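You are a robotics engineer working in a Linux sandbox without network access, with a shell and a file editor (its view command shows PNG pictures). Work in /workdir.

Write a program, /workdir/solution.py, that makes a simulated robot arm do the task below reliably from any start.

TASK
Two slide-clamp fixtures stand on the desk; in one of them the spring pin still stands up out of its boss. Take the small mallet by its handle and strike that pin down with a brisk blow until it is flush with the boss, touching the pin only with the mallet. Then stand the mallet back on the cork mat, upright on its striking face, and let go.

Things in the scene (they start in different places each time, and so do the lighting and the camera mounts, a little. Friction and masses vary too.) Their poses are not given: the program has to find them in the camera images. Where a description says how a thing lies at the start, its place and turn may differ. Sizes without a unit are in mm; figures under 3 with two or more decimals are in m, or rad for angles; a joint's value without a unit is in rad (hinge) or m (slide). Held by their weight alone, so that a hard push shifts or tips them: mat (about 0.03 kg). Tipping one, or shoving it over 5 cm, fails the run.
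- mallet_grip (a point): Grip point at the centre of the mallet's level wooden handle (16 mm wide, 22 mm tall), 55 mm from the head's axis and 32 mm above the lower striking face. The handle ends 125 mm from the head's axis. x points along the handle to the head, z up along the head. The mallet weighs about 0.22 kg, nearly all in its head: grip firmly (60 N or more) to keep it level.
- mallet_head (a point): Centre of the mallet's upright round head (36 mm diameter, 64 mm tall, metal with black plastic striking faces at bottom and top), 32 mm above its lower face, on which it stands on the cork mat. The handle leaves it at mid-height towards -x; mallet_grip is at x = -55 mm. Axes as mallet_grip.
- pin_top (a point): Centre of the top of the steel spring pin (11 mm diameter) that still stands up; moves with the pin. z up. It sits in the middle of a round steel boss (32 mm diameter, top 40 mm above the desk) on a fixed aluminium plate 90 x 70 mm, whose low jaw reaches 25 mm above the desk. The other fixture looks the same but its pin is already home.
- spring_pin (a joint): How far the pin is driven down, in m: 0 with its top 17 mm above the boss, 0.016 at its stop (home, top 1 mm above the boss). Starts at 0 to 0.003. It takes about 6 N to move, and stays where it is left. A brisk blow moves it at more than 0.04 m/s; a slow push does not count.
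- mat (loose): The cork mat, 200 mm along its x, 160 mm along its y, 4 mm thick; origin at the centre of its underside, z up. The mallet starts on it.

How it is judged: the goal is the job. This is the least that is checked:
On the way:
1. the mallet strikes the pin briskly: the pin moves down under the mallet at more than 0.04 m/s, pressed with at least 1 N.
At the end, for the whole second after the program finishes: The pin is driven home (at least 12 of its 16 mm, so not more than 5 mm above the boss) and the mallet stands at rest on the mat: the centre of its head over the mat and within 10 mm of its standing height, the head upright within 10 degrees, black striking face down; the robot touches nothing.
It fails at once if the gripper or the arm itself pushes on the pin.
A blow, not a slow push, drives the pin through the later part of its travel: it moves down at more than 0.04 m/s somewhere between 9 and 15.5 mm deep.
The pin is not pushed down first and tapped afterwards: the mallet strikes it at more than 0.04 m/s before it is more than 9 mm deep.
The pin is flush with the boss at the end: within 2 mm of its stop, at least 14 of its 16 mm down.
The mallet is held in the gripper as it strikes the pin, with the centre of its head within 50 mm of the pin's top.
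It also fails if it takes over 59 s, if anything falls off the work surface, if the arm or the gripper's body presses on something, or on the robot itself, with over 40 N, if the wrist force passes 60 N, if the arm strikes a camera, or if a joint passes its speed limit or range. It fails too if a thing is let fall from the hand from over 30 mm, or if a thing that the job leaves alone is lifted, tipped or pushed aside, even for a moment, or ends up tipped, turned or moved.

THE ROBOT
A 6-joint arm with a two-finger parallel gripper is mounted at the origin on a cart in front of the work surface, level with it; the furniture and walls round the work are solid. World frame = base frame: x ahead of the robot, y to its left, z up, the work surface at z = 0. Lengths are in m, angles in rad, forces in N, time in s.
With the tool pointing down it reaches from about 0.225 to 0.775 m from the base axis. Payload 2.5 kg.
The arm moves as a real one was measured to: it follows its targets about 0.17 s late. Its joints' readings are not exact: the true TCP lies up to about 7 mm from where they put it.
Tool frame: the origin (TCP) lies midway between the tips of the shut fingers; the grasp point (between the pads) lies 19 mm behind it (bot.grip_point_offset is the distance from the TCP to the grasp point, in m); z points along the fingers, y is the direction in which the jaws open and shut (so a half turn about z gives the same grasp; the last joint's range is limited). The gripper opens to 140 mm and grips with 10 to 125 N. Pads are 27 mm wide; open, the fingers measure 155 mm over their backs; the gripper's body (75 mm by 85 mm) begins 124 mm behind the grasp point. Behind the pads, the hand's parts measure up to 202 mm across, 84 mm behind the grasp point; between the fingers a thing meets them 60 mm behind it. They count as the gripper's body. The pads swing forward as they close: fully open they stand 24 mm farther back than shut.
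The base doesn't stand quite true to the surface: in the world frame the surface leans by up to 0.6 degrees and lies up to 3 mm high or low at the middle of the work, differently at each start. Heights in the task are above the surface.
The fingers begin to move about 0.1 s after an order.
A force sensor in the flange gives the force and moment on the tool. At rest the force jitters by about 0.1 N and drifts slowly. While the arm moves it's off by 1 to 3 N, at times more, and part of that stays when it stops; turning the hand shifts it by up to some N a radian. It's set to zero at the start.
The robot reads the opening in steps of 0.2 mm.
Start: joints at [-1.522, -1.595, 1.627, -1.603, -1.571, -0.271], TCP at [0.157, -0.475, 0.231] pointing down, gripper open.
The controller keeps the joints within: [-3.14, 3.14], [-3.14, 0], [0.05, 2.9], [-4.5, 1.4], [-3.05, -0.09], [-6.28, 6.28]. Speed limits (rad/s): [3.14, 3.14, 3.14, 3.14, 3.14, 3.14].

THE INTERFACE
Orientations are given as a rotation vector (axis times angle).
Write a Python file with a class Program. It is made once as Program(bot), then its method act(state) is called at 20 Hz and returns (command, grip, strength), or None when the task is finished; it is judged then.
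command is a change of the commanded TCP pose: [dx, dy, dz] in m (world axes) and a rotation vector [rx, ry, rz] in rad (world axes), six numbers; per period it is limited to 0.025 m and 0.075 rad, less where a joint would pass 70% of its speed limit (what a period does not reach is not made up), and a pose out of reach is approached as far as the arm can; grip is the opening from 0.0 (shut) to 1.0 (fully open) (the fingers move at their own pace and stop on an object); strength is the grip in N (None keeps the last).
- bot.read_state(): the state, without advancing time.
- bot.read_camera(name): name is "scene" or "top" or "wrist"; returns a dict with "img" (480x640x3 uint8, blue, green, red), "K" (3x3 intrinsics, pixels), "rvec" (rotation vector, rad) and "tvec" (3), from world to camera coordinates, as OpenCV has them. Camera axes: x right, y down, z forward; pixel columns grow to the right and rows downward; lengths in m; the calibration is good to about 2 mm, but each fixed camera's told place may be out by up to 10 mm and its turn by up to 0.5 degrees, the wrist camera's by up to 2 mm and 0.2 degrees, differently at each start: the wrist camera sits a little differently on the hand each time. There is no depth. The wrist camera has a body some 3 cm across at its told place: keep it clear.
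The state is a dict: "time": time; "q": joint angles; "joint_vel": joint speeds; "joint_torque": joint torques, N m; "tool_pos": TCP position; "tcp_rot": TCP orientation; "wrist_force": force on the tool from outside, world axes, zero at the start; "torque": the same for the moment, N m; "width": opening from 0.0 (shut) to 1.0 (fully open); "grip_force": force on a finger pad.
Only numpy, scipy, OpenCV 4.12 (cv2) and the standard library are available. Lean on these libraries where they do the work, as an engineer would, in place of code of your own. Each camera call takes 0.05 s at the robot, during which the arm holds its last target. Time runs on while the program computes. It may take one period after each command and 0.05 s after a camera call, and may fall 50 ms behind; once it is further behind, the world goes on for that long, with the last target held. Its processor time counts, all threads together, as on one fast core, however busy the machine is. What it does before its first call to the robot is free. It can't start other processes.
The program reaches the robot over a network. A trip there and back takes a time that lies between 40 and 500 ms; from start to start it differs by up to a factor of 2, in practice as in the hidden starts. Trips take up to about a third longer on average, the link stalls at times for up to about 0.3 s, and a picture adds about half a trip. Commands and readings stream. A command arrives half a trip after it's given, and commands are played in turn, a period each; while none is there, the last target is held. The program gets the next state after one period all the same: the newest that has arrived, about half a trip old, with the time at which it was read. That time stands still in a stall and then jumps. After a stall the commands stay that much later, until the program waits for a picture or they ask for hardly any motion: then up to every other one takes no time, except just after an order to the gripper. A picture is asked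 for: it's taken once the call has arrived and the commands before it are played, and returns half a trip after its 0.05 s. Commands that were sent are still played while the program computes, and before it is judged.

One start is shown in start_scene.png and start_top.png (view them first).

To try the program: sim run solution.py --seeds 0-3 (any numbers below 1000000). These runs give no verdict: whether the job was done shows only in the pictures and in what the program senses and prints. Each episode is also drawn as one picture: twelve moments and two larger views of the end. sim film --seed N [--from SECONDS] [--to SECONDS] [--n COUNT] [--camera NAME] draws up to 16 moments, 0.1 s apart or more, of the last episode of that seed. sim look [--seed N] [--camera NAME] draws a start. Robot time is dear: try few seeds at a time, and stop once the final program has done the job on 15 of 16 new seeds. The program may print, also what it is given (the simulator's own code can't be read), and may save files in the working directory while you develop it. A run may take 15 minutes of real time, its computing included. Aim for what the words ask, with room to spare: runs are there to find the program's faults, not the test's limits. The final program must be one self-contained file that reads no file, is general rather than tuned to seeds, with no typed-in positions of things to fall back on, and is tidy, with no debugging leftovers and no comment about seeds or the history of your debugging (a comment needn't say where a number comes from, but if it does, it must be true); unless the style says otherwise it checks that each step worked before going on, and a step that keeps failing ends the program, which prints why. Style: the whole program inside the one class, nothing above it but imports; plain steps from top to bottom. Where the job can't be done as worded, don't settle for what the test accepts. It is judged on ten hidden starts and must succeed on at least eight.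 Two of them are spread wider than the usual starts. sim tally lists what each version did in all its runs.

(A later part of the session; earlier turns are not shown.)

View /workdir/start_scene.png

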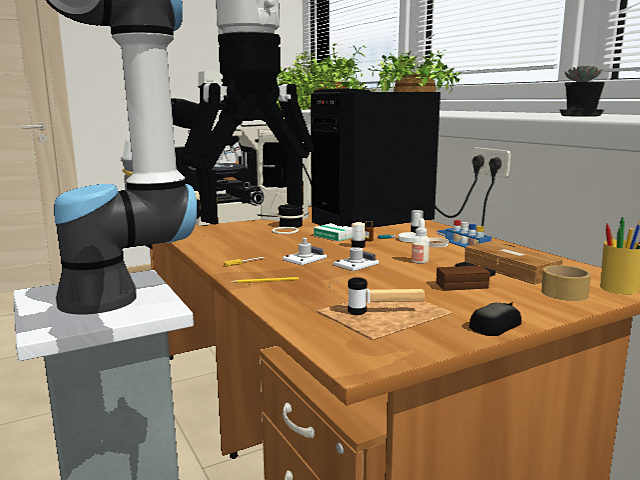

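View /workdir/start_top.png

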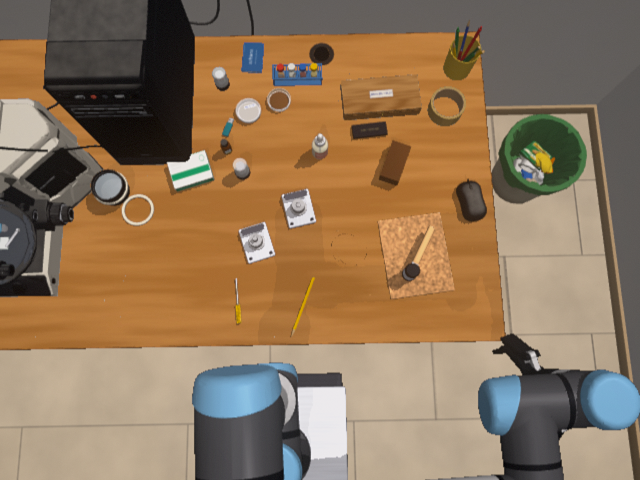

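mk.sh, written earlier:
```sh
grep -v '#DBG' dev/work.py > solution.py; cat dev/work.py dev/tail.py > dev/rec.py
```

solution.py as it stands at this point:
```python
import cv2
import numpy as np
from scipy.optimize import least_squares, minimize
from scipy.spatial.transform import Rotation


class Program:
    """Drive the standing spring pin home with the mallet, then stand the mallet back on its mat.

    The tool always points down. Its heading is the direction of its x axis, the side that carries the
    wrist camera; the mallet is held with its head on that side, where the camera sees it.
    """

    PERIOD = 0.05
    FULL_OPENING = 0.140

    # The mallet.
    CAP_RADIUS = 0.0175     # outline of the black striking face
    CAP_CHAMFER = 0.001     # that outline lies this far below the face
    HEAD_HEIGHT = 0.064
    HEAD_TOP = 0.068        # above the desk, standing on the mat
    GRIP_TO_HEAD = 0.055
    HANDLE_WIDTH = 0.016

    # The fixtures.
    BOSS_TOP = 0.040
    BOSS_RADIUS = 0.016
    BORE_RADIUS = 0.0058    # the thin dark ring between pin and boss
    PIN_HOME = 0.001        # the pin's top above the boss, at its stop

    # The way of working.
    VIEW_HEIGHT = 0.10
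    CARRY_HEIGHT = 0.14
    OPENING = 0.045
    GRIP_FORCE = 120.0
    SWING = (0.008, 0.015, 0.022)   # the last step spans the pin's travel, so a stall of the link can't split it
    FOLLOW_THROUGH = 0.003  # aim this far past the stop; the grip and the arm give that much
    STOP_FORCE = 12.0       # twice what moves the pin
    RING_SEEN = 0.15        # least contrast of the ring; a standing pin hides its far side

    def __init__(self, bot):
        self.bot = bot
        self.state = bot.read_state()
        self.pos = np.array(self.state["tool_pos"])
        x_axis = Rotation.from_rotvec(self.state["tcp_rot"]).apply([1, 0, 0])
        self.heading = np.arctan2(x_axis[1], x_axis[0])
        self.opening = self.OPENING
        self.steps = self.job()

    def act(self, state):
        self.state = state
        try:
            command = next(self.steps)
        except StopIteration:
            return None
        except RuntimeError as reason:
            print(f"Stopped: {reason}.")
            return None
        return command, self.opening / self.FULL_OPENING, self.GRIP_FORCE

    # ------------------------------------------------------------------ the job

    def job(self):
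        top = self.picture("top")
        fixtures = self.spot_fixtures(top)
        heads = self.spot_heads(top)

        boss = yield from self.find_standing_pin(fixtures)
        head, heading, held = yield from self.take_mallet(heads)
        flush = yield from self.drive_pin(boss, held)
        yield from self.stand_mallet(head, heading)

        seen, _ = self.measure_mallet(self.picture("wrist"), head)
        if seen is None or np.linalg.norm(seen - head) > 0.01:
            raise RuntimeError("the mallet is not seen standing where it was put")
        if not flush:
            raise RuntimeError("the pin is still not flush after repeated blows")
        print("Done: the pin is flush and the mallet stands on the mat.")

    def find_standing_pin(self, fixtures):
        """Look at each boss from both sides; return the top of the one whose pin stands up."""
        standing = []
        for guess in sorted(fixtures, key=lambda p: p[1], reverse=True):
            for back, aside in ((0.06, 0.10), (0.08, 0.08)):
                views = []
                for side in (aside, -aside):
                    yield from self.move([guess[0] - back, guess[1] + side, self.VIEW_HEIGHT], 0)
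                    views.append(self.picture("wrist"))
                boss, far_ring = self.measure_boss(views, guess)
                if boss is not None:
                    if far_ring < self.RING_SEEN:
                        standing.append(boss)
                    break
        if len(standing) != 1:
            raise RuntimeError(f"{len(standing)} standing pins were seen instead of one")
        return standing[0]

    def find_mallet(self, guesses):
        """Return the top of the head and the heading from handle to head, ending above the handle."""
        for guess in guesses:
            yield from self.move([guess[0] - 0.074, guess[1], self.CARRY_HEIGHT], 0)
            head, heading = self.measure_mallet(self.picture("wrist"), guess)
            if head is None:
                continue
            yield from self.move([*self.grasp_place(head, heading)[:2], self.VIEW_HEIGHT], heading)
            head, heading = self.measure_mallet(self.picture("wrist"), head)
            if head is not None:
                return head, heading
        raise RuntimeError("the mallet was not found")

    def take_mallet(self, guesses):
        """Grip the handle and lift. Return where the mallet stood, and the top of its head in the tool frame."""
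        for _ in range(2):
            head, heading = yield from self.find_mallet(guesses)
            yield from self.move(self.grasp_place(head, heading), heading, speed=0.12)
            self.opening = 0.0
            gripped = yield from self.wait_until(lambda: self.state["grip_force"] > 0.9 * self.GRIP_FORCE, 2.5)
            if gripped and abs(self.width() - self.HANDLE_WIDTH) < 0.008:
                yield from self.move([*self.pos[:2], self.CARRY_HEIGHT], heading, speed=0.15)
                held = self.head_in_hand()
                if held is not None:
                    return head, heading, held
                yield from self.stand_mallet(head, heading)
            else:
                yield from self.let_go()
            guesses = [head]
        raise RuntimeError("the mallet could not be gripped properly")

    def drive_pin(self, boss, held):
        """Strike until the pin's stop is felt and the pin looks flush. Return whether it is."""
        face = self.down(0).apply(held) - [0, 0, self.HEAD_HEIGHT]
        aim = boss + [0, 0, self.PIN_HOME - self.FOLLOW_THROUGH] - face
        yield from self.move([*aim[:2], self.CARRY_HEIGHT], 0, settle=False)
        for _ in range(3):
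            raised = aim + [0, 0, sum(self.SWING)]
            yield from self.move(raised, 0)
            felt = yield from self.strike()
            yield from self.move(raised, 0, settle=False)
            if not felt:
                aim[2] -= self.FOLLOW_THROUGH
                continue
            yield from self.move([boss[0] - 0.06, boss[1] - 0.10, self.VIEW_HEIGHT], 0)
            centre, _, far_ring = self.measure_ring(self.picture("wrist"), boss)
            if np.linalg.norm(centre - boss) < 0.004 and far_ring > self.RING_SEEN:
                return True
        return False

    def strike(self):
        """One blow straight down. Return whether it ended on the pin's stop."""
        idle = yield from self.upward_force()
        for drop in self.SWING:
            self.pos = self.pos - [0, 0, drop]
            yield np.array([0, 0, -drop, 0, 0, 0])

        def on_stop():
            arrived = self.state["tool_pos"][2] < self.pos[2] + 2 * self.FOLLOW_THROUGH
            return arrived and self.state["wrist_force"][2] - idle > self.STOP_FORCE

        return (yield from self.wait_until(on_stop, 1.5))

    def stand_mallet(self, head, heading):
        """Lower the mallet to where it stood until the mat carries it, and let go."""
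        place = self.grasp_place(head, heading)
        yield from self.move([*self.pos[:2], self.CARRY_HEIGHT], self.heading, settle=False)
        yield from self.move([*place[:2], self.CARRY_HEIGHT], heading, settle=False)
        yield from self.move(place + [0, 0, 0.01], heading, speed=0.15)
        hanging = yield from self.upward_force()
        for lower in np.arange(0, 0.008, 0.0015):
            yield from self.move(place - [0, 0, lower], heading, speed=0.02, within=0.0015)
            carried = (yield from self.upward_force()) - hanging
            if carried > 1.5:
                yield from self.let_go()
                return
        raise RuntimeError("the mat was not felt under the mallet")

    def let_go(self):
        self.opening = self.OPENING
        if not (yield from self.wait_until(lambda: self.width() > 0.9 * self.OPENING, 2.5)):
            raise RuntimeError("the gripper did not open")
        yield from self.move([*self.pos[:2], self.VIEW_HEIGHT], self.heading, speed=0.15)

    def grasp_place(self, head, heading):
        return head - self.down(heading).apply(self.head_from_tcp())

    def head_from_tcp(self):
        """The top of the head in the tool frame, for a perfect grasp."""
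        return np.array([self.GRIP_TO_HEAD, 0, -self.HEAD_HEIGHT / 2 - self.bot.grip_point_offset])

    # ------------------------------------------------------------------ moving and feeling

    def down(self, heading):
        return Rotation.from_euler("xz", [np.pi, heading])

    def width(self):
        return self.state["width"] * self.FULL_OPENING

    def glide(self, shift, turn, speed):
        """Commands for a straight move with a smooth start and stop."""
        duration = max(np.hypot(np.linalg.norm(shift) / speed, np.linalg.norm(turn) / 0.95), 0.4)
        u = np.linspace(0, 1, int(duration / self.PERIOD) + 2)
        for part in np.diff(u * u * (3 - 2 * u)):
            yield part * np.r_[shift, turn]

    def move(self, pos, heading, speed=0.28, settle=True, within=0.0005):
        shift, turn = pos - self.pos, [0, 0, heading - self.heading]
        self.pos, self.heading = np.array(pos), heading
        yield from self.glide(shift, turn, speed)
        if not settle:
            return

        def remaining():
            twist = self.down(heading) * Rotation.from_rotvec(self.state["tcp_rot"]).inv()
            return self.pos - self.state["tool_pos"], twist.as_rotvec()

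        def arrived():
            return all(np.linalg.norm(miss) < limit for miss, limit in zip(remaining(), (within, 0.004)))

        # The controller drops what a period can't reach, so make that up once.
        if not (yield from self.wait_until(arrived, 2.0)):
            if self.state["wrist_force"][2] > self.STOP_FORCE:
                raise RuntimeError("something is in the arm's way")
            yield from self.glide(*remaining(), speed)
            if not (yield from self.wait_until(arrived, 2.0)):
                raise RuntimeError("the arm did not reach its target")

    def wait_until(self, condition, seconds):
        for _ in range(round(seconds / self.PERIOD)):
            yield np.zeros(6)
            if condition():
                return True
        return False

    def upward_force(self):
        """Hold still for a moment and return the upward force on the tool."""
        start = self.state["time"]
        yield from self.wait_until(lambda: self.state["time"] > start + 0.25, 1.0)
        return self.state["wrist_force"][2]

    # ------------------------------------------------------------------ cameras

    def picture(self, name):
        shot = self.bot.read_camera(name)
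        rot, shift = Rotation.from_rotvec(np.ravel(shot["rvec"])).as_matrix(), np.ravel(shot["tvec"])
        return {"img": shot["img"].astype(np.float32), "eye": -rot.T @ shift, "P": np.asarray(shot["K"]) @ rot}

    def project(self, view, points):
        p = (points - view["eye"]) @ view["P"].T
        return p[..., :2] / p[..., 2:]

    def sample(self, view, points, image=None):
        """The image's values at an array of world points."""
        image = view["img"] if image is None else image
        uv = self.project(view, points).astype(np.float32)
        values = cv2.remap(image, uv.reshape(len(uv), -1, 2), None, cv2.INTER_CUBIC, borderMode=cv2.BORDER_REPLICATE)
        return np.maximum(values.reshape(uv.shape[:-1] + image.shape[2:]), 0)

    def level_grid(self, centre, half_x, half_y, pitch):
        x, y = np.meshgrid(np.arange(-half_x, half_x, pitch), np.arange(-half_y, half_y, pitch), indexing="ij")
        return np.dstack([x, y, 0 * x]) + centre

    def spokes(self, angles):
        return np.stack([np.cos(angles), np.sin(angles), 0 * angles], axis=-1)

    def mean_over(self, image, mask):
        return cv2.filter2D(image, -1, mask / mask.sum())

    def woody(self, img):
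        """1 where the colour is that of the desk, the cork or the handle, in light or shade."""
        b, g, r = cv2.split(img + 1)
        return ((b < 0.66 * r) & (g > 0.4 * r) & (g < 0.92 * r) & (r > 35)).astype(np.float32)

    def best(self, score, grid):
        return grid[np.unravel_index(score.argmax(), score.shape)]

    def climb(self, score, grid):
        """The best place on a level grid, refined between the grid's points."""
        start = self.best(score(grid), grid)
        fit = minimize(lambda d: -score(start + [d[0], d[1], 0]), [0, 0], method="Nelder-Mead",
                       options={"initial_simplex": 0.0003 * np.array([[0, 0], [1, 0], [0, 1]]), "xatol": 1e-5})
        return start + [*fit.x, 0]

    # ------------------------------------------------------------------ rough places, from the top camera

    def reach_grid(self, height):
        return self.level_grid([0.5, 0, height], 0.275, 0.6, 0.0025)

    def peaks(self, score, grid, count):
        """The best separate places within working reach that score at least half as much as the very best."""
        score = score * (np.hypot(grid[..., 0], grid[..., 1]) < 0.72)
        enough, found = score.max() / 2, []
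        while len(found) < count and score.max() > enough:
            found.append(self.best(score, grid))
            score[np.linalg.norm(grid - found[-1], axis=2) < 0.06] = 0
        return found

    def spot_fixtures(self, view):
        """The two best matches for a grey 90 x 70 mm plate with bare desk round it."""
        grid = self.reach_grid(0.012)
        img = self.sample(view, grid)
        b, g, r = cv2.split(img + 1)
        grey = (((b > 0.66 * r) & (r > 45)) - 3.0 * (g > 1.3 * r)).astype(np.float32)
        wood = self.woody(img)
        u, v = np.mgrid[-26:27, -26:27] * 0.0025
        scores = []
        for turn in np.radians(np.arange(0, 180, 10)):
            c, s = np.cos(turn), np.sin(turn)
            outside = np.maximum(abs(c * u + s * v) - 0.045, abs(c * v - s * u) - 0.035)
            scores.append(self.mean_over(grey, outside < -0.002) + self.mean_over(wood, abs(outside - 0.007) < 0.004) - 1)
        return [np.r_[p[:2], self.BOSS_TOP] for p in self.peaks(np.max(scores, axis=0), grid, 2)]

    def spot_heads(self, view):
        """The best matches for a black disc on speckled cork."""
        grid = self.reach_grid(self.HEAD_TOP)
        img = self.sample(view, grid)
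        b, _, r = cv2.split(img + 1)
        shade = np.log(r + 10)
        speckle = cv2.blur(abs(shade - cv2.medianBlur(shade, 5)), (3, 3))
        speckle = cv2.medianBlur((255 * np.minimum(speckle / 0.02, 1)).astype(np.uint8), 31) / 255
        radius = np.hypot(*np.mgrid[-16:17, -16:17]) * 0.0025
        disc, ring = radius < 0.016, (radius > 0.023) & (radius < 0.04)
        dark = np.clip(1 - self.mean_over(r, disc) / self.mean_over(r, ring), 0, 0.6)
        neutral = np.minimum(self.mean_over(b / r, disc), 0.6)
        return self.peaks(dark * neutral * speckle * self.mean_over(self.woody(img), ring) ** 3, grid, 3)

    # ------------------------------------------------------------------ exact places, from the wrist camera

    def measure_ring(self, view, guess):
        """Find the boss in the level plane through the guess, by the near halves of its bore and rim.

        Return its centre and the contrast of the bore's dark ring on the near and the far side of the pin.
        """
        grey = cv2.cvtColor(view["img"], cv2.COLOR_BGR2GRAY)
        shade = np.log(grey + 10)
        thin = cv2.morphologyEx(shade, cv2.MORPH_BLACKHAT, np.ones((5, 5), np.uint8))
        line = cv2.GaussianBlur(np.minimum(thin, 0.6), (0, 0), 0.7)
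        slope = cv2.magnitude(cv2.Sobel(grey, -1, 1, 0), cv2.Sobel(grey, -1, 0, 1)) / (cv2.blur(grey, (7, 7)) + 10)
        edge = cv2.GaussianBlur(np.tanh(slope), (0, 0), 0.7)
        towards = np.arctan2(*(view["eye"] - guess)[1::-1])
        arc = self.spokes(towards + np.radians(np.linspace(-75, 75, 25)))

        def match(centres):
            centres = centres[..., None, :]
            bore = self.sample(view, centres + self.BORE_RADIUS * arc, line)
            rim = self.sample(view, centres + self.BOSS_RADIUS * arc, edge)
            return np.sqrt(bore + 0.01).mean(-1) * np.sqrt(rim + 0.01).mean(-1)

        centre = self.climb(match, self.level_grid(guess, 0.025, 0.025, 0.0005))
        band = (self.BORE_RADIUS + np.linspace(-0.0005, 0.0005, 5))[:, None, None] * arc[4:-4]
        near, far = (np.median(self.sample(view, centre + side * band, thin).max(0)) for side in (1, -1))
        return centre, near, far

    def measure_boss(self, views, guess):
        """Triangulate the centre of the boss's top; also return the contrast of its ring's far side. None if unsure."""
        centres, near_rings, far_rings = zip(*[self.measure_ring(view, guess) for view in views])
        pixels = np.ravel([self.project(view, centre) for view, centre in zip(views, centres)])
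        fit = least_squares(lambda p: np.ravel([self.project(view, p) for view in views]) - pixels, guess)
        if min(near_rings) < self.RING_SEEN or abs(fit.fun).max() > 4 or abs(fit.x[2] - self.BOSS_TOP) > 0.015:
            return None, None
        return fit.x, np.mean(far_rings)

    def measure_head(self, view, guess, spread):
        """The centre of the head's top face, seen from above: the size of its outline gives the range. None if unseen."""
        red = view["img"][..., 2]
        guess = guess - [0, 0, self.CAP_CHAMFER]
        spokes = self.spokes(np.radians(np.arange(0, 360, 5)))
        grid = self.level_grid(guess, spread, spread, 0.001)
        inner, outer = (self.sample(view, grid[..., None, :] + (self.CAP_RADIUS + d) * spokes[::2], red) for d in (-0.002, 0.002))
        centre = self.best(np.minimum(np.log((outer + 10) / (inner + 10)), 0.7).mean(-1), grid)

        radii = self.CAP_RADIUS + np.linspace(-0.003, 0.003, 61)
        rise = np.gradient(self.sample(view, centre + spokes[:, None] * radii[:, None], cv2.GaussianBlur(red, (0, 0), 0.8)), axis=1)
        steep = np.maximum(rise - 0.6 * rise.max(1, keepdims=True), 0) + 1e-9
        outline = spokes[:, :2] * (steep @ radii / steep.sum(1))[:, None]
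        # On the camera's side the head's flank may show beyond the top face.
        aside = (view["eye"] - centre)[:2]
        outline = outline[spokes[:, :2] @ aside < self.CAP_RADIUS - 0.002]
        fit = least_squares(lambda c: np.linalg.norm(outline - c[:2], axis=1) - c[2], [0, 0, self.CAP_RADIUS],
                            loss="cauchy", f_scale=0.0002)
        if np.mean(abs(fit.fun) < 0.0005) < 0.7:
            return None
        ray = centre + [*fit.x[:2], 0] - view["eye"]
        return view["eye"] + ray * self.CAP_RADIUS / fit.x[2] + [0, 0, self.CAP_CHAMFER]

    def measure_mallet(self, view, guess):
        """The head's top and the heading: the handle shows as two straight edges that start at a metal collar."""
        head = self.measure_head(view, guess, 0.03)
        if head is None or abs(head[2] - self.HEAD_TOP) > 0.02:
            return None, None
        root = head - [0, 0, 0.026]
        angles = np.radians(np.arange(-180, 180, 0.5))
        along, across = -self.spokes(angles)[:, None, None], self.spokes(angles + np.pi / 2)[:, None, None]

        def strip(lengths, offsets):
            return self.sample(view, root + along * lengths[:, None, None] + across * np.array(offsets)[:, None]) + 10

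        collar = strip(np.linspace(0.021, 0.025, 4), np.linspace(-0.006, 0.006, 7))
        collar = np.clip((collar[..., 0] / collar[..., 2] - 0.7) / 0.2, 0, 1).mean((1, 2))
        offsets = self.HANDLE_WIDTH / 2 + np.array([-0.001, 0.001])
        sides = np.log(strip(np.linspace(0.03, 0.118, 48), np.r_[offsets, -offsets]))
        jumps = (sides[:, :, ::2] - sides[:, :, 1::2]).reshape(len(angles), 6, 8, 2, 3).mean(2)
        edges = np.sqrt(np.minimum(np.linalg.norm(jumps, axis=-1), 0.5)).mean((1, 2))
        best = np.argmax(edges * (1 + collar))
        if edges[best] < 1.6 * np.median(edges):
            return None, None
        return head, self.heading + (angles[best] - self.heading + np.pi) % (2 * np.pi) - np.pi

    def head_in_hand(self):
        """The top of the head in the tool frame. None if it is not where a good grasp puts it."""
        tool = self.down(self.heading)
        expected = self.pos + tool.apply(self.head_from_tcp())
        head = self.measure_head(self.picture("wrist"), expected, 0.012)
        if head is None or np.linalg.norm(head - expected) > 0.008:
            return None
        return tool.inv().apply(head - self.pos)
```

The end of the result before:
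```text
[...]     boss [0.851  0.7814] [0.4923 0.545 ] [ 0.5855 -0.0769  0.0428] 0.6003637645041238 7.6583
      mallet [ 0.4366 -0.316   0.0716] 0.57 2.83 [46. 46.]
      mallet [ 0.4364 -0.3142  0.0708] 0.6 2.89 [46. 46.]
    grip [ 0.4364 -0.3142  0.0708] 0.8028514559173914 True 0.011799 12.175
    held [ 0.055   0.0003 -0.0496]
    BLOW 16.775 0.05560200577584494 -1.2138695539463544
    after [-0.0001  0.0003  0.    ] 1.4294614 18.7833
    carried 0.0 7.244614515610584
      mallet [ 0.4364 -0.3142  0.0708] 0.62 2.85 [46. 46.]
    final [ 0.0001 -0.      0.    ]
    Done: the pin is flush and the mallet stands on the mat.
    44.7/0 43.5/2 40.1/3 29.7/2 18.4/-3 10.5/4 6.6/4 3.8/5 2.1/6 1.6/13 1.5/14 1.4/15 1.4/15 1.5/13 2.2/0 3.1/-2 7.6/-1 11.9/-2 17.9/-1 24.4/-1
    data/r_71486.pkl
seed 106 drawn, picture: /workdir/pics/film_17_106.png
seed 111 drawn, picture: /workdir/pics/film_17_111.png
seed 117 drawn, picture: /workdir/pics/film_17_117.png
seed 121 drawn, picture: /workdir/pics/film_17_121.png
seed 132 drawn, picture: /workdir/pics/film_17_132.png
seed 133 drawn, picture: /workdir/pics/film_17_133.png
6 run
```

```bash
cd /workdir; cat > dev/off4.py <<'E'
import cv2,numpy as np,pickle,sys,glob
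sys.path.insert(0,'.')
from solution import Program
np.set_printoptions(precision=2,suppress=True,linewidth=150)
self=s=Program.__new__(Program); s.heading=0; ims=[]
for f in sorted(glob.glob('data/r_?????.pkl')):
    sh,log=pickle.load(open(f,'rb')); V=[dict(v,img=v['img'].astype(np.float32)) for v in sh]
    g=s.spot_heads(V[0])[0]
    for k in (5,6):
        view=V[k]; head=s.measure_head(view,g,0.03); g=head
        root = head - [0, 0, 0.026]
        angles = np.radians(np.arange(-180, 180, 0.5))
        along, across = -self.spokes(angles)[:, None, None], self.spokes(angles + np.pi / 2)[:, None, None]
        def strip(lengths, offsets):
            return self.sample(view, root + along * lengths[:, None, None] + across * np.array(offsets)[:, None]) + 10
        collar = strip(np.linspace(0.021, 0.025, 4), np.linspace(-0.006, 0.006, 7))
        collar = np.clip((collar[..., 0] / collar[..., 2] - 0.7) / 0.2, 0, 1).mean((1, 2))
        offsets = self.HANDLE_WIDTH / 2 + np.array([-0.001, 0.001])
        sides = np.log(strip(np.linspace(0.03, 0.118, 48), np.r_[offsets, -offsets]))
        jumps = (sides[:, :, ::2] - sides[:, :, 1::2]).reshape(len(angles), 6, 8, 2, 3).mean(2)
        e=np.sqrt(np.minimum(np.linalg.norm(jumps, axis=-1), 0.5))
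        e1=e.mean((1,2)); e2=e.mean(1).prod(1)**.5; e3=np.sqrt(e.prod(2)).mean(1)
        out=[]
        for sc in (e1*(1+collar),e3*(1+collar),e3*(0.3+collar)):
            b=sc.argmax(); far=abs((np.arange(720)-b+360)%720-360)>16
            out+=[np.degrees(angles[b]),sc[b]/sc[far].max()]
        print(f,k,np.array(out),round(e3[b]/np.median(e3),2))
    if '71605' in f or '91071' in f: ims+=[sh[5]['img'],sh[6]['img']]
    if '96630' in f: ims+=[sh[1]['img'],sh[2]['img']]
cv2.imwrite('m.png',np.vstack([np.hstack(ims[0::2]),np.hstack(ims[1::2])]))
E
python3 dev/off4.py
```

View /workdir/m.png

```text
data/r_21641.pkl 5 [88.    2.09 88.    2.14 88.    2.17] 3.09
data/r_21641.pkl 6 [88.    1.32 88.    1.29 88.    1.49] 2.6
data/r_49530.pkl 5 [-34.     2.35 -34.     2.46 -34.     2.56] 3.87
data/r_49530.pkl 6 [-34.     1.64 -34.     1.86 -34.     1.94] 3.62
data/r_57285.pkl 5 [97.    1.78 97.    1.76 97.    1.94] 2.86
data/r_57285.pkl 6 [97.    1.29 96.5   1.31 96.5   1.39] 2.34
data/r_71486.pkl 5 [46.    2.   46.    2.22 46.    2.33] 3.02
data/r_71486.pkl 6 [46.    1.64 46.    1.8  46.    2.03] 3.11
data/r_71605.pkl 5 [-144.      1.23 -144.      1.23 -144.      1.5 ] 2.11
data/r_71605.pkl 6 [-142.      1.53 -142.      1.64 -142.      1.64] 2.51
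data/r_74792.pkl 5 [-93.5    1.89 -93.5    2.11 -93.5    2.4 ] 3.04
data/r_74792.pkl 6 [-93.5    1.51 -93.5    1.67 -93.5    1.86] 3.29
data/r_78915.pkl 5 [-84.5    2.62 -84.5    3.06 -84.5    3.26] 3.76
data/r_78915.pkl 6 [-85.     1.79 -85.     1.88 -85.     2.12] 2.95
data/r_88533.pkl 5 [-148.      1.67 -148.      1.57 -148.      1.74] 2.18
data/r_88533.pkl 6 [-147.      1.59 -147.      1.59 -147.      1.65] 3.0
data/r_91071.pkl 5 [140.     1.35 140.     1.38 140.     1.45] 2.19
data/r_91071.pkl 6 [141.     1.22 141.     1.35 141.     1.47] 2.54
data/r_96630.pkl 5 [-177.5     1.45 -177.5     1.46 -177.5     1.54] 3.14
data/r_96630.pkl 6 [-177.5     1.63 -177.5     1.72 -177.5     1.84] 3.15
```

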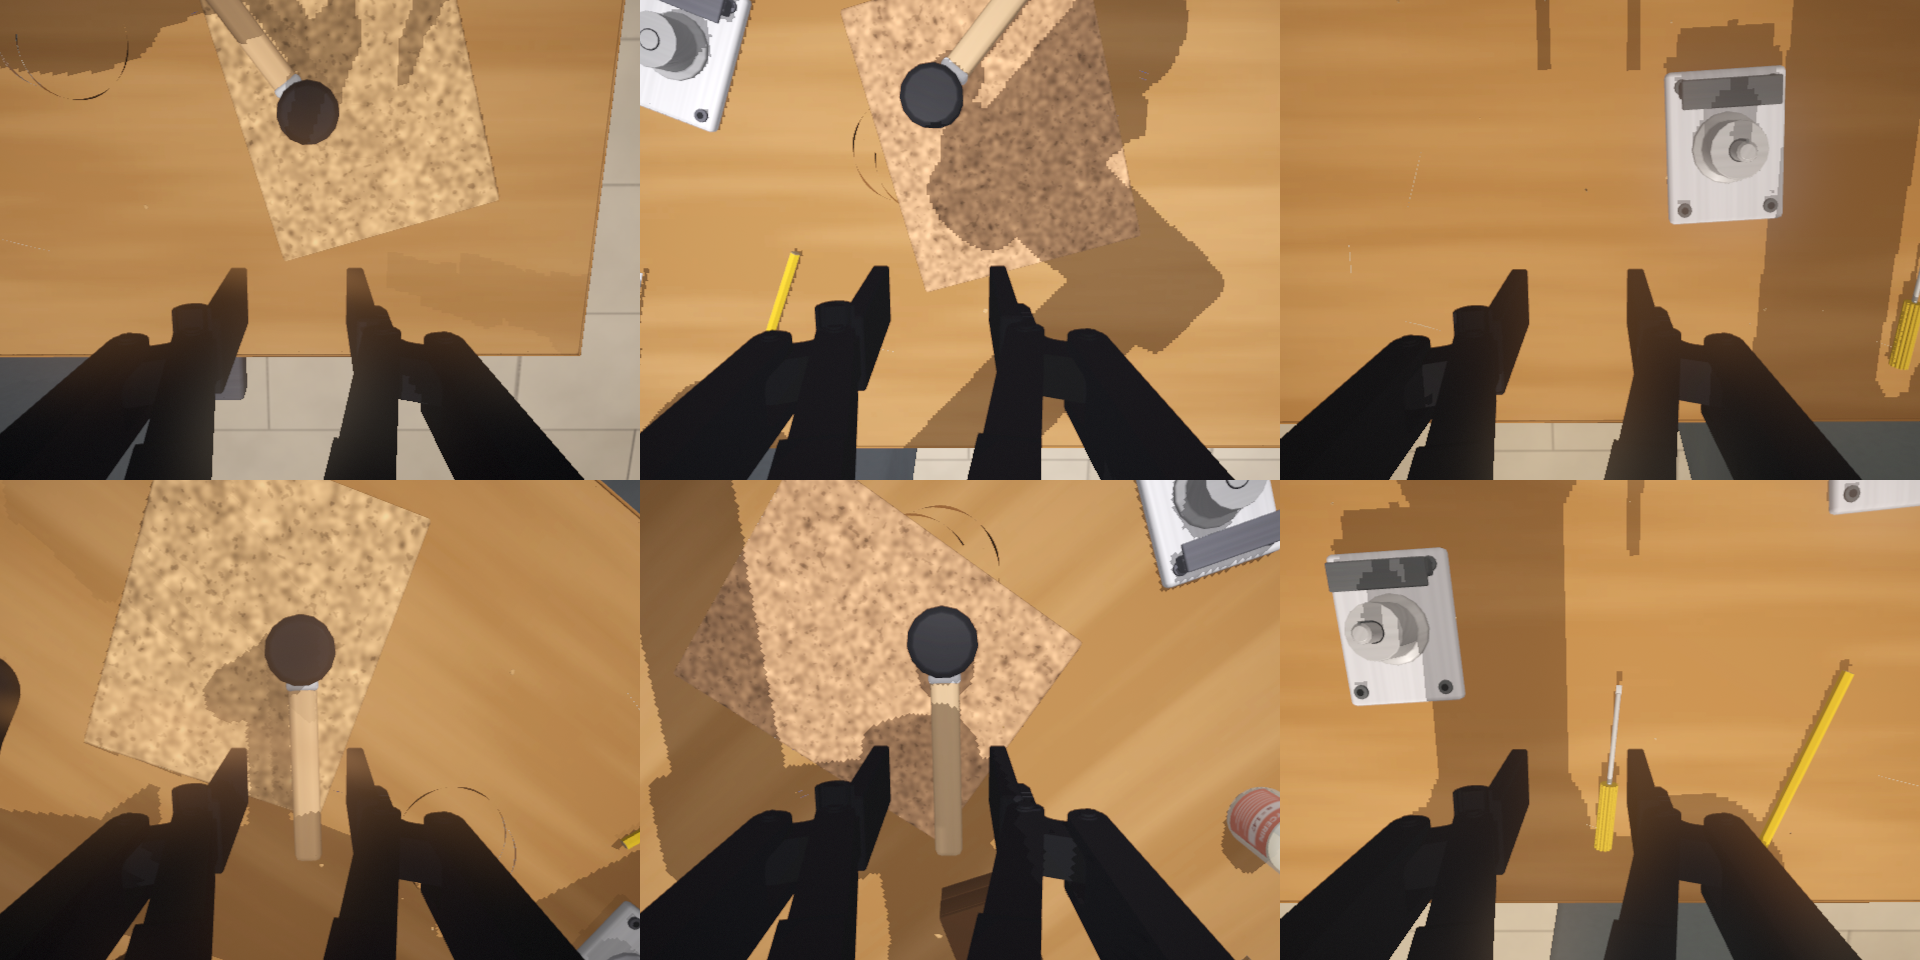

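```bash
cd /workdir; python3 - <<'E'
s=open('dev/work.py').read()
def rep(a,b):
    global s
    assert a in s,a
    s=s.replace(a,b)
rep("    RING_SEEN = 0.15        # least contrast of the ring; a standing pin hides its far side\n",
"    RING_SEEN = 0.08        # least contrast of the ring; a standing pin hides its far side\n    RING_CLEAR = 0.2        # least contrast of its far side behind a flush pin\n")
rep("0.004 and far_ring > self.RING_SEEN","0.004 and far_ring > self.RING_CLEAR")
rep("((0.06, 0.10), (0.08, 0.08))","((0.08, 0.10), (0.095, 0.08))")
rep("[boss[0] - 0.06, boss[1] - 0.10,","[boss[0] - 0.08, boss[1] - 0.10,")
a=s.index("            yield from self.move([guess[0] - 0.074"); b=s.index('        raise RuntimeError("the mallet was not found")')
s=s[:a]+'''            yield from self.move([guess[0] - 0.05, guess[1], self.CARRY_HEIGHT], 0)
            head, heading = self.measure_mallet(self.picture("wrist"), guess)
            for _ in range(2):
                if head is None:
                    break
                yield from self.move([*self.grasp_place(head, heading)[:2], self.VIEW_HEIGHT], heading)
                head, heading = self.measure_mallet(self.picture("wrist"), head)
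                if head is not None and abs(heading - self.heading) < 0.1:
                    return head, heading
'''+s[b:]
rep("Return the top of the head and the heading from handle to head, ending above the handle.","Look until two views agree. Return the top of the head and the heading from handle to head.")
rep("edges = np.sqrt(np.minimum(np.linalg.norm(jumps, axis=-1), 0.5)).mean((1, 2))","edges = (np.minimum(np.linalg.norm(jumps, axis=-1), 0.35).prod(2) ** 0.25).mean(1)")
rep("edges * (1 + collar)","edges * (0.3 + collar)")
rep("edges[best] < 1.6 *","edges[best] < 1.5 *")
open('dev/work.py','w').write(s)
E
sh dev/mk.sh; cat > dev/off5.py <<'E'
import numpy as np,pickle,sys,glob
sys.path.insert(0,'dev')
from work import Program
np.set_printoptions(precision=3,suppress=True)
s=Program.__new__(Program); s.heading=0
for f in sorted(glob.glob('data/r_?????.pkl')):
    sh,log=pickle.load(open(f,'rb')); V=[dict(v,img=v['img'].astype(np.float32)) for v in sh]
    g=s.spot_heads(V[0])[0]
    for k in (5,6): assert s.measure_mallet(V[k],g)[0] is not None
E
python3 dev/off5.py; cat solution.py
```

```text
  mallet [ 0.405 -0.184  0.069] 0.54 2.82 [88. 88.]
  mallet [ 0.405 -0.182  0.068] 0.62 2.48 [89. 89.]
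  mallet [ 0.427 -0.324  0.074] 0.51 3.34 [-33.5 -33.5]
  mallet [ 0.427 -0.324  0.074] 0.57 3.19 [-33.5 -34. ]
  mallet [ 0.518 -0.178  0.076] 0.48 2.77 [97. 97.]
  mallet [ 0.519 -0.177  0.075] 0.69 2.27 [96.5 96.5]
  mallet [ 0.437 -0.316  0.072] 0.57 2.89 [46. 46.]
  mallet [ 0.436 -0.314  0.071] 0.61 2.95 [46. 46.]
  mallet [ 0.433 -0.347  0.07 ] 0.57 2.08 [-144.  178.]
  mallet [ 0.432 -0.346  0.07 ] 0.57 2.47 [-142. -142.]
  mallet [ 0.45  -0.34   0.074] 0.37 2.89 [-93.5 -93.5]
  mallet [ 0.45  -0.339  0.073] 0.52 3.04 [-93.5 -93.5]
  mallet [ 0.374 -0.347  0.067] 0.49 3.28 [-84.5 -84.5]
  mallet [ 0.374 -0.345  0.067] 0.62 2.72 [-84.5 -85. ]
  mallet [ 0.479 -0.316  0.071] 0.58 2.07 [-145.5 -145.5]
  mallet [ 0.477 -0.315  0.071] 0.61 2.74 [-147. -147.]
  mallet [ 0.522 -0.195  0.071] 0.63 2.07 [140. 140.]
  mallet [ 0.52  -0.191  0.071] 0.64 2.5 [141. 141.]
  mallet [ 0.421 -0.322  0.075] 0.5 2.89 [-177.5 -177.5]
  mallet [ 0.422 -0.321  0.074] 0.51 2.95 [-177.5 -177.5]
import cv2
import numpy as np
from scipy.optimize import least_squares, minimize
from scipy.spatial.transform import Rotation


class Program:
    """Drive the standing spring pin home with the mallet, then stand the mallet back on its mat.

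    The tool always points down. Its heading is the direction of its x axis, the side that carries the
    wrist camera; the mallet is held with its head on that side, where the camera sees it.
    """

    PERIOD = 0.05
    FULL_OPENING = 0.140

    # The mallet.
    CAP_RADIUS = 0.0175     # outline of the black striking face
    CAP_CHAMFER = 0.001     # that outline lies this far below the face
    HEAD_HEIGHT = 0.064
    HEAD_TOP = 0.068        # above the desk, standing on the mat
    GRIP_TO_HEAD = 0.055
    HANDLE_WIDTH = 0.016

    # The fixtures.
    BOSS_TOP = 0.040
    BOSS_RADIUS = 0.016
    BORE_RADIUS = 0.0058    # the thin dark ring between pin and boss
    PIN_HOME = 0.001        # the pin's top above the boss, at its stop

    # The way of working.
    VIEW_HEIGHT = 0.10
    CARRY_HEIGHT = 0.14
    OPENING = 0.045
    GRIP_FORCE = 120.0
    SWING = (0.008, 0.015, 0.022)   # the last step spans the pin's travel, so a stall of the link can't split it
    FOLLOW_THROUGH = 0.003  # aim this far past the stop; the grip and the arm give that much
    STOP_FORCE = 12.0       # twice what moves the pin
    RING_SEEN = 0.08        # least contrast of the ring; a standing pin hides its far side
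    RING_CLEAR = 0.2        # least contrast of its far side behind a flush pin

    def __init__(self, bot):
        self.bot = bot
        self.state = bot.read_state()
        self.pos = np.array(self.state["tool_pos"])
        x_axis = Rotation.from_rotvec(self.state["tcp_rot"]).apply([1, 0, 0])
        self.heading = np.arctan2(x_axis[1], x_axis[0])
        self.opening = self.OPENING
        self.steps = self.job()

    def act(self, state):
        self.state = state
        try:
            command = next(self.steps)
        except StopIteration:
            return None
        except RuntimeError as reason:
            print(f"Stopped: {reason}.")
            return None
        return command, self.opening / self.FULL_OPENING, self.GRIP_FORCE

    # ------------------------------------------------------------------ the job

    def job(self):
        top = self.picture("top")
        fixtures = self.spot_fixtures(top)
        heads = self.spot_heads(top)

        boss = yield from self.find_standing_pin(fixtures)
        head, heading, held = yield from self.take_mallet(heads)
        flush = yield from self.drive_pin(boss, held)
        yield from self.stand_mallet(head, heading)

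        seen, _ = self.measure_mallet(self.picture("wrist"), head)
        if seen is None or np.linalg.norm(seen - head) > 0.01:
            raise RuntimeError("the mallet is not seen standing where it was put")
        if not flush:
            raise RuntimeError("the pin is still not flush after repeated blows")
        print("Done: the pin is flush and the mallet stands on the mat.")

    def find_standing_pin(self, fixtures):
        """Look at each boss from both sides; return the top of the one whose pin stands up."""
        standing = []
        for guess in sorted(fixtures, key=lambda p: p[1], reverse=True):
            for back, aside in ((0.08, 0.10), (0.095, 0.08)):
                views = []
                for side in (aside, -aside):
                    yield from self.move([guess[0] - back, guess[1] + side, self.VIEW_HEIGHT], 0)
                    views.append(self.picture("wrist"))
                boss, far_ring = self.measure_boss(views, guess)
                if boss is not None:
                    if far_ring < self.RING_SEEN:
                        standing.append(boss)
                    break
        if len(standing) != 1:
            raise RuntimeError(f"{len(standing)} standing pins were seen instead of one")
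        return standing[0]

    def find_mallet(self, guesses):
        """Look until two views agree. Return the top of the head and the heading from handle to head."""
        for guess in guesses:
            yield from self.move([guess[0] - 0.05, guess[1], self.CARRY_HEIGHT], 0)
            head, heading = self.measure_mallet(self.picture("wrist"), guess)
            for _ in range(2):
                if head is None:
                    break
                yield from self.move([*self.grasp_place(head, heading)[:2], self.VIEW_HEIGHT], heading)
                head, heading = self.measure_mallet(self.picture("wrist"), head)
                if head is not None and abs(heading - self.heading) < 0.1:
                    return head, heading
        raise RuntimeError("the mallet was not found")

    def take_mallet(self, guesses):
        """Grip the handle and lift. Return where the mallet stood, and the top of its head in the tool frame."""
        for _ in range(2):
            head, heading = yield from self.find_mallet(guesses)
            yield from self.move(self.grasp_place(head, heading), heading, speed=0.12)
            self.opening = 0.0
            gripped = yield from self.wait_until(lambda: self.state["grip_force"] > 0.9 * self.GRIP_FORCE, 2.5)
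            if gripped and abs(self.width() - self.HANDLE_WIDTH) < 0.008:
                yield from self.move([*self.pos[:2], self.CARRY_HEIGHT], heading, speed=0.15)
                held = self.head_in_hand()
                if held is not None:
                    return head, heading, held
                yield from self.stand_mallet(head, heading)
            else:
                yield from self.let_go()
            guesses = [head]
        raise RuntimeError("the mallet could not be gripped properly")

    def drive_pin(self, boss, held):
        """Strike until the pin's stop is felt and the pin looks flush. Return whether it is."""
        face = self.down(0).apply(held) - [0, 0, self.HEAD_HEIGHT]
        aim = boss + [0, 0, self.PIN_HOME - self.FOLLOW_THROUGH] - face
        yield from self.move([*aim[:2], self.CARRY_HEIGHT], 0, settle=False)
        for _ in range(3):
            raised = aim + [0, 0, sum(self.SWING)]
            yield from self.move(raised, 0)
            felt = yield from self.strike()
            yield from self.move(raised, 0, settle=False)
            if not felt:
                aim[2] -= self.FOLLOW_THROUGH
                continue
            yield from self.move([boss[0] - 0.08, boss[1] - 0.10, self.VIEW_HEIGHT], 0)
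            centre, _, far_ring = self.measure_ring(self.picture("wrist"), boss)
            if np.linalg.norm(centre - boss) < 0.004 and far_ring > self.RING_CLEAR:
                return True
        return False

    def strike(self):
        """One blow straight down. Return whether it ended on the pin's stop."""
        idle = yield from self.upward_force()
        for drop in self.SWING:
            self.pos = self.pos - [0, 0, drop]
            yield np.array([0, 0, -drop, 0, 0, 0])

        def on_stop():
            arrived = self.state["tool_pos"][2] < self.pos[2] + 2 * self.FOLLOW_THROUGH
            return arrived and self.state["wrist_force"][2] - idle > self.STOP_FORCE

        return (yield from self.wait_until(on_stop, 1.5))

    def stand_mallet(self, head, heading):
        """Lower the mallet to where it stood until the mat carries it, and let go."""
        place = self.grasp_place(head, heading)
        yield from self.move([*self.pos[:2], self.CARRY_HEIGHT], self.heading, settle=False)
        yield from self.move([*place[:2], self.CARRY_HEIGHT], heading, settle=False)
        yield from self.move(place + [0, 0, 0.01], heading, speed=0.15)
        hanging = yield from self.upward_force()
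        for lower in np.arange(0, 0.008, 0.0015):
            yield from self.move(place - [0, 0, lower], heading, speed=0.02, within=0.0015)
            carried = (yield from self.upward_force()) - hanging
            if carried > 1.5:
                yield from self.let_go()
                return
        raise RuntimeError("the mat was not felt under the mallet")

    def let_go(self):
        self.opening = self.OPENING
        if not (yield from self.wait_until(lambda: self.width() > 0.9 * self.OPENING, 2.5)):
            raise RuntimeError("the gripper did not open")
        yield from self.move([*self.pos[:2], self.VIEW_HEIGHT], self.heading, speed=0.15)

    def grasp_place(self, head, heading):
        return head - self.down(heading).apply(self.head_from_tcp())

    def head_from_tcp(self):
        """The top of the head in the tool frame, for a perfect grasp."""
        return np.array([self.GRIP_TO_HEAD, 0, -self.HEAD_HEIGHT / 2 - self.bot.grip_point_offset])

    # ------------------------------------------------------------------ moving and feeling

    def down(self, heading):
        return Rotation.from_euler("xz", [np.pi, heading])

    def width(self):
        return self.state["width"] * self.FULL_OPENING

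    def glide(self, shift, turn, speed):
        """Commands for a straight move with a smooth start and stop."""
        duration = max(np.hypot(np.linalg.norm(shift) / speed, np.linalg.norm(turn) / 0.95), 0.4)
        u = np.linspace(0, 1, int(duration / self.PERIOD) + 2)
        for part in np.diff(u * u * (3 - 2 * u)):
            yield part * np.r_[shift, turn]

    def move(self, pos, heading, speed=0.28, settle=True, within=0.0005):
        shift, turn = pos - self.pos, [0, 0, heading - self.heading]
        self.pos, self.heading = np.array(pos), heading
        yield from self.glide(shift, turn, speed)
        if not settle:
            return

        def remaining():
            twist = self.down(heading) * Rotation.from_rotvec(self.state["tcp_rot"]).inv()
            return self.pos - self.state["tool_pos"], twist.as_rotvec()

        def arrived():
            return all(np.linalg.norm(miss) < limit for miss, limit in zip(remaining(), (within, 0.004)))

        # The controller drops what a period can't reach, so make that up once.
        if not (yield from self.wait_until(arrived, 2.0)):
            if self.state["wrist_force"][2] > self.STOP_FORCE:
                raise RuntimeError("something is in the arm's way")
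            yield from self.glide(*remaining(), speed)
            if not (yield from self.wait_until(arrived, 2.0)):
                raise RuntimeError("the arm did not reach its target")

    def wait_until(self, condition, seconds):
        for _ in range(round(seconds / self.PERIOD)):
            yield np.zeros(6)
            if condition():
                return True
        return False

    def upward_force(self):
        """Hold still for a moment and return the upward force on the tool."""
        start = self.state["time"]
        yield from self.wait_until(lambda: self.state["time"] > start + 0.25, 1.0)
        return self.state["wrist_force"][2]

    # ------------------------------------------------------------------ cameras

    def picture(self, name):
        shot = self.bot.read_camera(name)
        rot, shift = Rotation.from_rotvec(np.ravel(shot["rvec"])).as_matrix(), np.ravel(shot["tvec"])
        return {"img": shot["img"].astype(np.float32), "eye": -rot.T @ shift, "P": np.asarray(shot["K"]) @ rot}

    def project(self, view, points):
        p = (points - view["eye"]) @ view["P"].T
        return p[..., :2] / p[..., 2:]

    def sample(self, view, points, image=None):
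        """The image's values at an array of world points."""
        image = view["img"] if image is None else image
        uv = self.project(view, points).astype(np.float32)
        values = cv2.remap(image, uv.reshape(len(uv), -1, 2), None, cv2.INTER_CUBIC, borderMode=cv2.BORDER_REPLICATE)
        return np.maximum(values.reshape(uv.shape[:-1] + image.shape[2:]), 0)

    def level_grid(self, centre, half_x, half_y, pitch):
        x, y = np.meshgrid(np.arange(-half_x, half_x, pitch), np.arange(-half_y, half_y, pitch), indexing="ij")
        return np.dstack([x, y, 0 * x]) + centre

    def spokes(self, angles):
        return np.stack([np.cos(angles), np.sin(angles), 0 * angles], axis=-1)

    def mean_over(self, image, mask):
        return cv2.filter2D(image, -1, mask / mask.sum())

    def woody(self, img):
        """1 where the colour is that of the desk, the cork or the handle, in light or shade."""
        b, g, r = cv2.split(img + 1)
        return ((b < 0.66 * r) & (g > 0.4 * r) & (g < 0.92 * r) & (r > 35)).astype(np.float32)

    def best(self, score, grid):
        return grid[np.unravel_index(score.argmax(), score.shape)]

    def climb(self, score, grid):
        """The best place on a level grid, refined between the grid's points."""
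        start = self.best(score(grid), grid)
        fit = minimize(lambda d: -score(start + [d[0], d[1], 0]), [0, 0], method="Nelder-Mead",
                       options={"initial_simplex": 0.0003 * np.array([[0, 0], [1, 0], [0, 1]]), "xatol": 1e-5})
        return start + [*fit.x, 0]

    # ------------------------------------------------------------------ rough places, from the top camera

    def reach_grid(self, height):
        return self.level_grid([0.5, 0, height], 0.275, 0.6, 0.0025)

    def peaks(self, score, grid, count):
        """The best separate places within working reach that score at least half as much as the very best."""
        score = score * (np.hypot(grid[..., 0], grid[..., 1]) < 0.72)
        enough, found = score.max() / 2, []
        while len(found) < count and score.max() > enough:
            found.append(self.best(score, grid))
            score[np.linalg.norm(grid - found[-1], axis=2) < 0.06] = 0
        return found

    def spot_fixtures(self, view):
        """The two best matches for a grey 90 x 70 mm plate with bare desk round it."""
        grid = self.reach_grid(0.012)
        img = self.sample(view, grid)
        b, g, r = cv2.split(img + 1)
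        grey = (((b > 0.66 * r) & (r > 45)) - 3.0 * (g > 1.3 * r)).astype(np.float32)
        wood = self.woody(img)
        u, v = np.mgrid[-26:27, -26:27] * 0.0025
        scores = []
        for turn in np.radians(np.arange(0, 180, 10)):
            c, s = np.cos(turn), np.sin(turn)
            outside = np.maximum(abs(c * u + s * v) - 0.045, abs(c * v - s * u) - 0.035)
            scores.append(self.mean_over(grey, outside < -0.002) + self.mean_over(wood, abs(outside - 0.007) < 0.004) - 1)
        return [np.r_[p[:2], self.BOSS_TOP] for p in self.peaks(np.max(scores, axis=0), grid, 2)]

    def spot_heads(self, view):
        """The best matches for a black disc on speckled cork."""
        grid = self.reach_grid(self.HEAD_TOP)
        img = self.sample(view, grid)
        b, _, r = cv2.split(img + 1)
        shade = np.log(r + 10)
        speckle = cv2.blur(abs(shade - cv2.medianBlur(shade, 5)), (3, 3))
        speckle = cv2.medianBlur((255 * np.minimum(speckle / 0.02, 1)).astype(np.uint8), 31) / 255
        radius = np.hypot(*np.mgrid[-16:17, -16:17]) * 0.0025
        disc, ring = radius < 0.016, (radius > 0.023) & (radius < 0.04)
        dark = np.clip(1 - self.mean_over(r, disc) / self.mean_over(r, ring), 0, 0.6)
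        neutral = np.minimum(self.mean_over(b / r, disc), 0.6)
        return self.peaks(dark * neutral * speckle * self.mean_over(self.woody(img), ring) ** 3, grid, 3)

    # ------------------------------------------------------------------ exact places, from the wrist camera

    def measure_ring(self, view, guess):
        """Find the boss in the level plane through the guess, by the near halves of its bore and rim.

        Return its centre and the contrast of the bore's dark ring on the near and the far side of the pin.
        """
        grey = cv2.cvtColor(view["img"], cv2.COLOR_BGR2GRAY)
        shade = np.log(grey + 10)
        thin = cv2.morphologyEx(shade, cv2.MORPH_BLACKHAT, np.ones((5, 5), np.uint8))
        line = cv2.GaussianBlur(np.minimum(thin, 0.6), (0, 0), 0.7)
        slope = cv2.magnitude(cv2.Sobel(grey, -1, 1, 0), cv2.Sobel(grey, -1, 0, 1)) / (cv2.blur(grey, (7, 7)) + 10)
        edge = cv2.GaussianBlur(np.tanh(slope), (0, 0), 0.7)
        towards = np.arctan2(*(view["eye"] - guess)[1::-1])
        arc = self.spokes(towards + np.radians(np.linspace(-75, 75, 25)))

        def match(centres):
            centres = centres[..., None, :]
            bore = self.sample(view, centres + self.BORE_RADIUS * arc, line)
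            rim = self.sample(view, centres + self.BOSS_RADIUS * arc, edge)
            return np.sqrt(bore + 0.01).mean(-1) * np.sqrt(rim + 0.01).mean(-1)

        centre = self.climb(match, self.level_grid(guess, 0.025, 0.025, 0.0005))
        band = (self.BORE_RADIUS + np.linspace(-0.0005, 0.0005, 5))[:, None, None] * arc[4:-4]
        near, far = (np.median(self.sample(view, centre + side * band, thin).max(0)) for side in (1, -1))
        return centre, near, far

    def measure_boss(self, views, guess):
        """Triangulate the centre of the boss's top; also return the contrast of its ring's far side. None if unsure."""
        centres, near_rings, far_rings = zip(*[self.measure_ring(view, guess) for view in views])
        pixels = np.ravel([self.project(view, centre) for view, centre in zip(views, centres)])
        fit = least_squares(lambda p: np.ravel([self.project(view, p) for view in views]) - pixels, guess)
        if min(near_rings) < self.RING_SEEN or abs(fit.fun).max() > 4 or abs(fit.x[2] - self.BOSS_TOP) > 0.015:
            return None, None
        return fit.x, np.mean(far_rings)

    def measure_head(self, view, guess, spread):
        """The centre of the head's top face, seen from above: the size of its outline gives the range. None if unseen."""
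        red = view["img"][..., 2]
        guess = guess - [0, 0, self.CAP_CHAMFER]
        spokes = self.spokes(np.radians(np.arange(0, 360, 5)))
        grid = self.level_grid(guess, spread, spread, 0.001)
        inner, outer = (self.sample(view, grid[..., None, :] + (self.CAP_RADIUS + d) * spokes[::2], red) for d in (-0.002, 0.002))
        centre = self.best(np.minimum(np.log((outer + 10) / (inner + 10)), 0.7).mean(-1), grid)

        radii = self.CAP_RADIUS + np.linspace(-0.003, 0.003, 61)
        rise = np.gradient(self.sample(view, centre + spokes[:, None] * radii[:, None], cv2.GaussianBlur(red, (0, 0), 0.8)), axis=1)
        steep = np.maximum(rise - 0.6 * rise.max(1, keepdims=True), 0) + 1e-9
        outline = spokes[:, :2] * (steep @ radii / steep.sum(1))[:, None]
        # On the camera's side the head's flank may show beyond the top face.
        aside = (view["eye"] - centre)[:2]
        outline = outline[spokes[:, :2] @ aside < self.CAP_RADIUS - 0.002]
        fit = least_squares(lambda c: np.linalg.norm(outline - c[:2], axis=1) - c[2], [0, 0, self.CAP_RADIUS],
                            loss="cauchy", f_scale=0.0002)
        if np.mean(abs(fit.fun) < 0.0005) < 0.7:
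            return None
        ray = centre + [*fit.x[:2], 0] - view["eye"]
        return view["eye"] + ray * self.CAP_RADIUS / fit.x[2] + [0, 0, self.CAP_CHAMFER]

    def measure_mallet(self, view, guess):
        """The head's top and the heading: the handle shows as two straight edges that start at a metal collar."""
        head = self.measure_head(view, guess, 0.03)
        if head is None or abs(head[2] - self.HEAD_TOP) > 0.02:
            return None, None
        root = head - [0, 0, 0.026]
        angles = np.radians(np.arange(-180, 180, 0.5))
        along, across = -self.spokes(angles)[:, None, None], self.spokes(angles + np.pi / 2)[:, None, None]

        def strip(lengths, offsets):
            return self.sample(view, root + along * lengths[:, None, None] + across * np.array(offsets)[:, None]) + 10

        collar = strip(np.linspace(0.021, 0.025, 4), np.linspace(-0.006, 0.006, 7))
        collar = np.clip((collar[..., 0] / collar[..., 2] - 0.7) / 0.2, 0, 1).mean((1, 2))
        offsets = self.HANDLE_WIDTH / 2 + np.array([-0.001, 0.001])
        sides = np.log(strip(np.linspace(0.03, 0.118, 48), np.r_[offsets, -offsets]))
        jumps = (sides[:, :, ::2] - sides[:, :, 1::2]).reshape(len(angles), 6, 8, 2, 3).mean(2)
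        edges = (np.minimum(np.linalg.norm(jumps, axis=-1), 0.35).prod(2) ** 0.25).mean(1)
        best = np.argmax(edges * (0.3 + collar))
        if edges[best] < 1.5 * np.median(edges):
            return None, None
        return head, self.heading + (angles[best] - self.heading + np.pi) % (2 * np.pi) - np.pi

    def head_in_hand(self):
        """The top of the head in the tool frame. None if it is not where a good grasp puts it."""
        tool = self.down(self.heading)
        expected = self.pos + tool.apply(self.head_from_tcp())
        head = self.measure_head(self.picture("wrist"), expected, 0.012)
        if head is None or np.linalg.norm(head - expected) > 0.008:
            return None
        return tool.inv().apply(head - self.pos)
```

```bash
cd /workdir; python3 - <<'E'
s=open('dev/work.py').read()
def rep(a,b):
    global s
    assert a in s,a
    s=s.replace(a,b)
rep("        boss = yield from self.find_standing_pin(fixtures)\n","""        # Reach out first, so that the straight move to the fixtures does not pass close to the base.
        yield from self.move(self.pos + [0.2, 0.15, 0], self.heading / 2, settle=False)
        boss = yield from self.find_standing_pin(fixtures)
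""")
rep("self.level_grid(guess, 0.025, 0.025, 0.0005)","self.level_grid(guess, 0.03, 0.03, 0.0005)")
rep("self.measure_head(view, guess, 0.03)","self.measure_head(view, guess, 0.035)")
rep("        for _ in range(3):\n            raised","        for blow in range(1, 4):\n            raised")
rep("far_ring > self.RING_CLEAR:\n","far_ring > self.RING_CLEAR:\n                print(f\"Blow {blow} drove the pin to its stop.\")\n")
rep("Done: the pin is flush and the mallet stands on the mat.","Done: the pin is flush and the mallet stands on the mat.")
open('dev/work.py','w').write(s)
E
sh dev/mk.sh; sim run solution.py --seeds 5000-5007
```

```text
seed 5000: ran (11.91 s, 0.22 s of it while the program computed)
  peaks (forces smoothed over 0.04 s; joint_speed as a share of its limit): {'wrist_N': 2.02, 'joint_speed': 0.31}
  printed:
    Stopped: 0 standing pins were seen instead of one.
seed 5001: ran (27.56 s, 0.11 s of it while the program computed)
  peaks (forces smoothed over 0.04 s; joint_speed as a share of its limit): {'wrist_N': 14.99, 'joint_speed': 0.49}
  printed:
    Blow 1 drove the pin to its stop.
    Done: the pin is flush and the mallet stands on the mat.
seed 5002: ran (11.77 s, 0.13 s of it while the program computed)
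  peaks (forces smoothed over 0.04 s; joint_speed as a share of its limit): {'wrist_N': 2.01, 'joint_speed': 0.29}
  printed:
    Stopped: 0 standing pins were seen instead of one.
seed 5003: ran (28.63 s, 0.11 s of it while the program computed)
  peaks (forces smoothed over 0.04 s; joint_speed as a share of its limit): {'wrist_N': 20.79, 'joint_speed': 0.47}
  printed:
    Blow 1 drove the pin to its stop.
    Done: the pin is flush and the mallet stands on the mat.
seed 5004: ran (24.32 s, 0.19 s of it while the program computed)
  peaks (forces smoothed over 0.04 s; joint_speed as a share of its limit): {'wrist_N': 12.13, 'joint_speed': 0.42}
  printed:
    Blow 1 drove the pin to its stop.
    Done: the pin is flush and the mallet stands on the mat.
seed 5005: ran (29.02 s, 0.13 s of it while the program computed)
  peaks (forces smoothed over 0.04 s; joint_speed as a share of its limit): {'wrist_N': 14.93, 'joint_speed': 0.47}
  printed:
    Blow 1 drove the pin to its stop.
    Done: the pin is flush and the mallet stands on the mat.
seed 5006: ran (26.22 s, 0.08 s of it while the program computed)
  peaks (forces smoothed over 0.04 s; joint_speed as a share of its limit): {'wrist_N': 17.84, 'joint_speed': 0.44}
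  printed:
    Blow 1 drove the pin to its stop.
    Done: the pin is flush and the mallet stands on the mat.
seed 5007: ran (26.23 s, 0.15 s of it while the program computed)
  peaks (forces smoothed over 0.04 s; joint_speed as a share of its limit): {'wrist_N': 19.11, 'joint_speed': 0.46}
  printed:
    Blow 1 drove the pin to its stop.
    Done: the pin is flush and the mallet stands on the mat.
seed 5000 drawn, picture: /workdir/pics/film_25_5000.png
seed 5001 drawn, picture: /workdir/pics/film_25_5001.png
seed 5002 drawn, picture: /workdir/pics/film_25_5002.png
seed 5003 drawn, picture: /workdir/pics/film_25_5003.png
seed 5004 drawn, picture: /workdir/pics/film_25_5004.png
seed 5005 drawn, picture: /workdir/pics/film_25_5005.png
seed 5006 drawn, picture: /workdir/pics/film_25_5006.png
seed 5007 drawn, picture: /workdir/pics/film_25_5007.png
8 run
```

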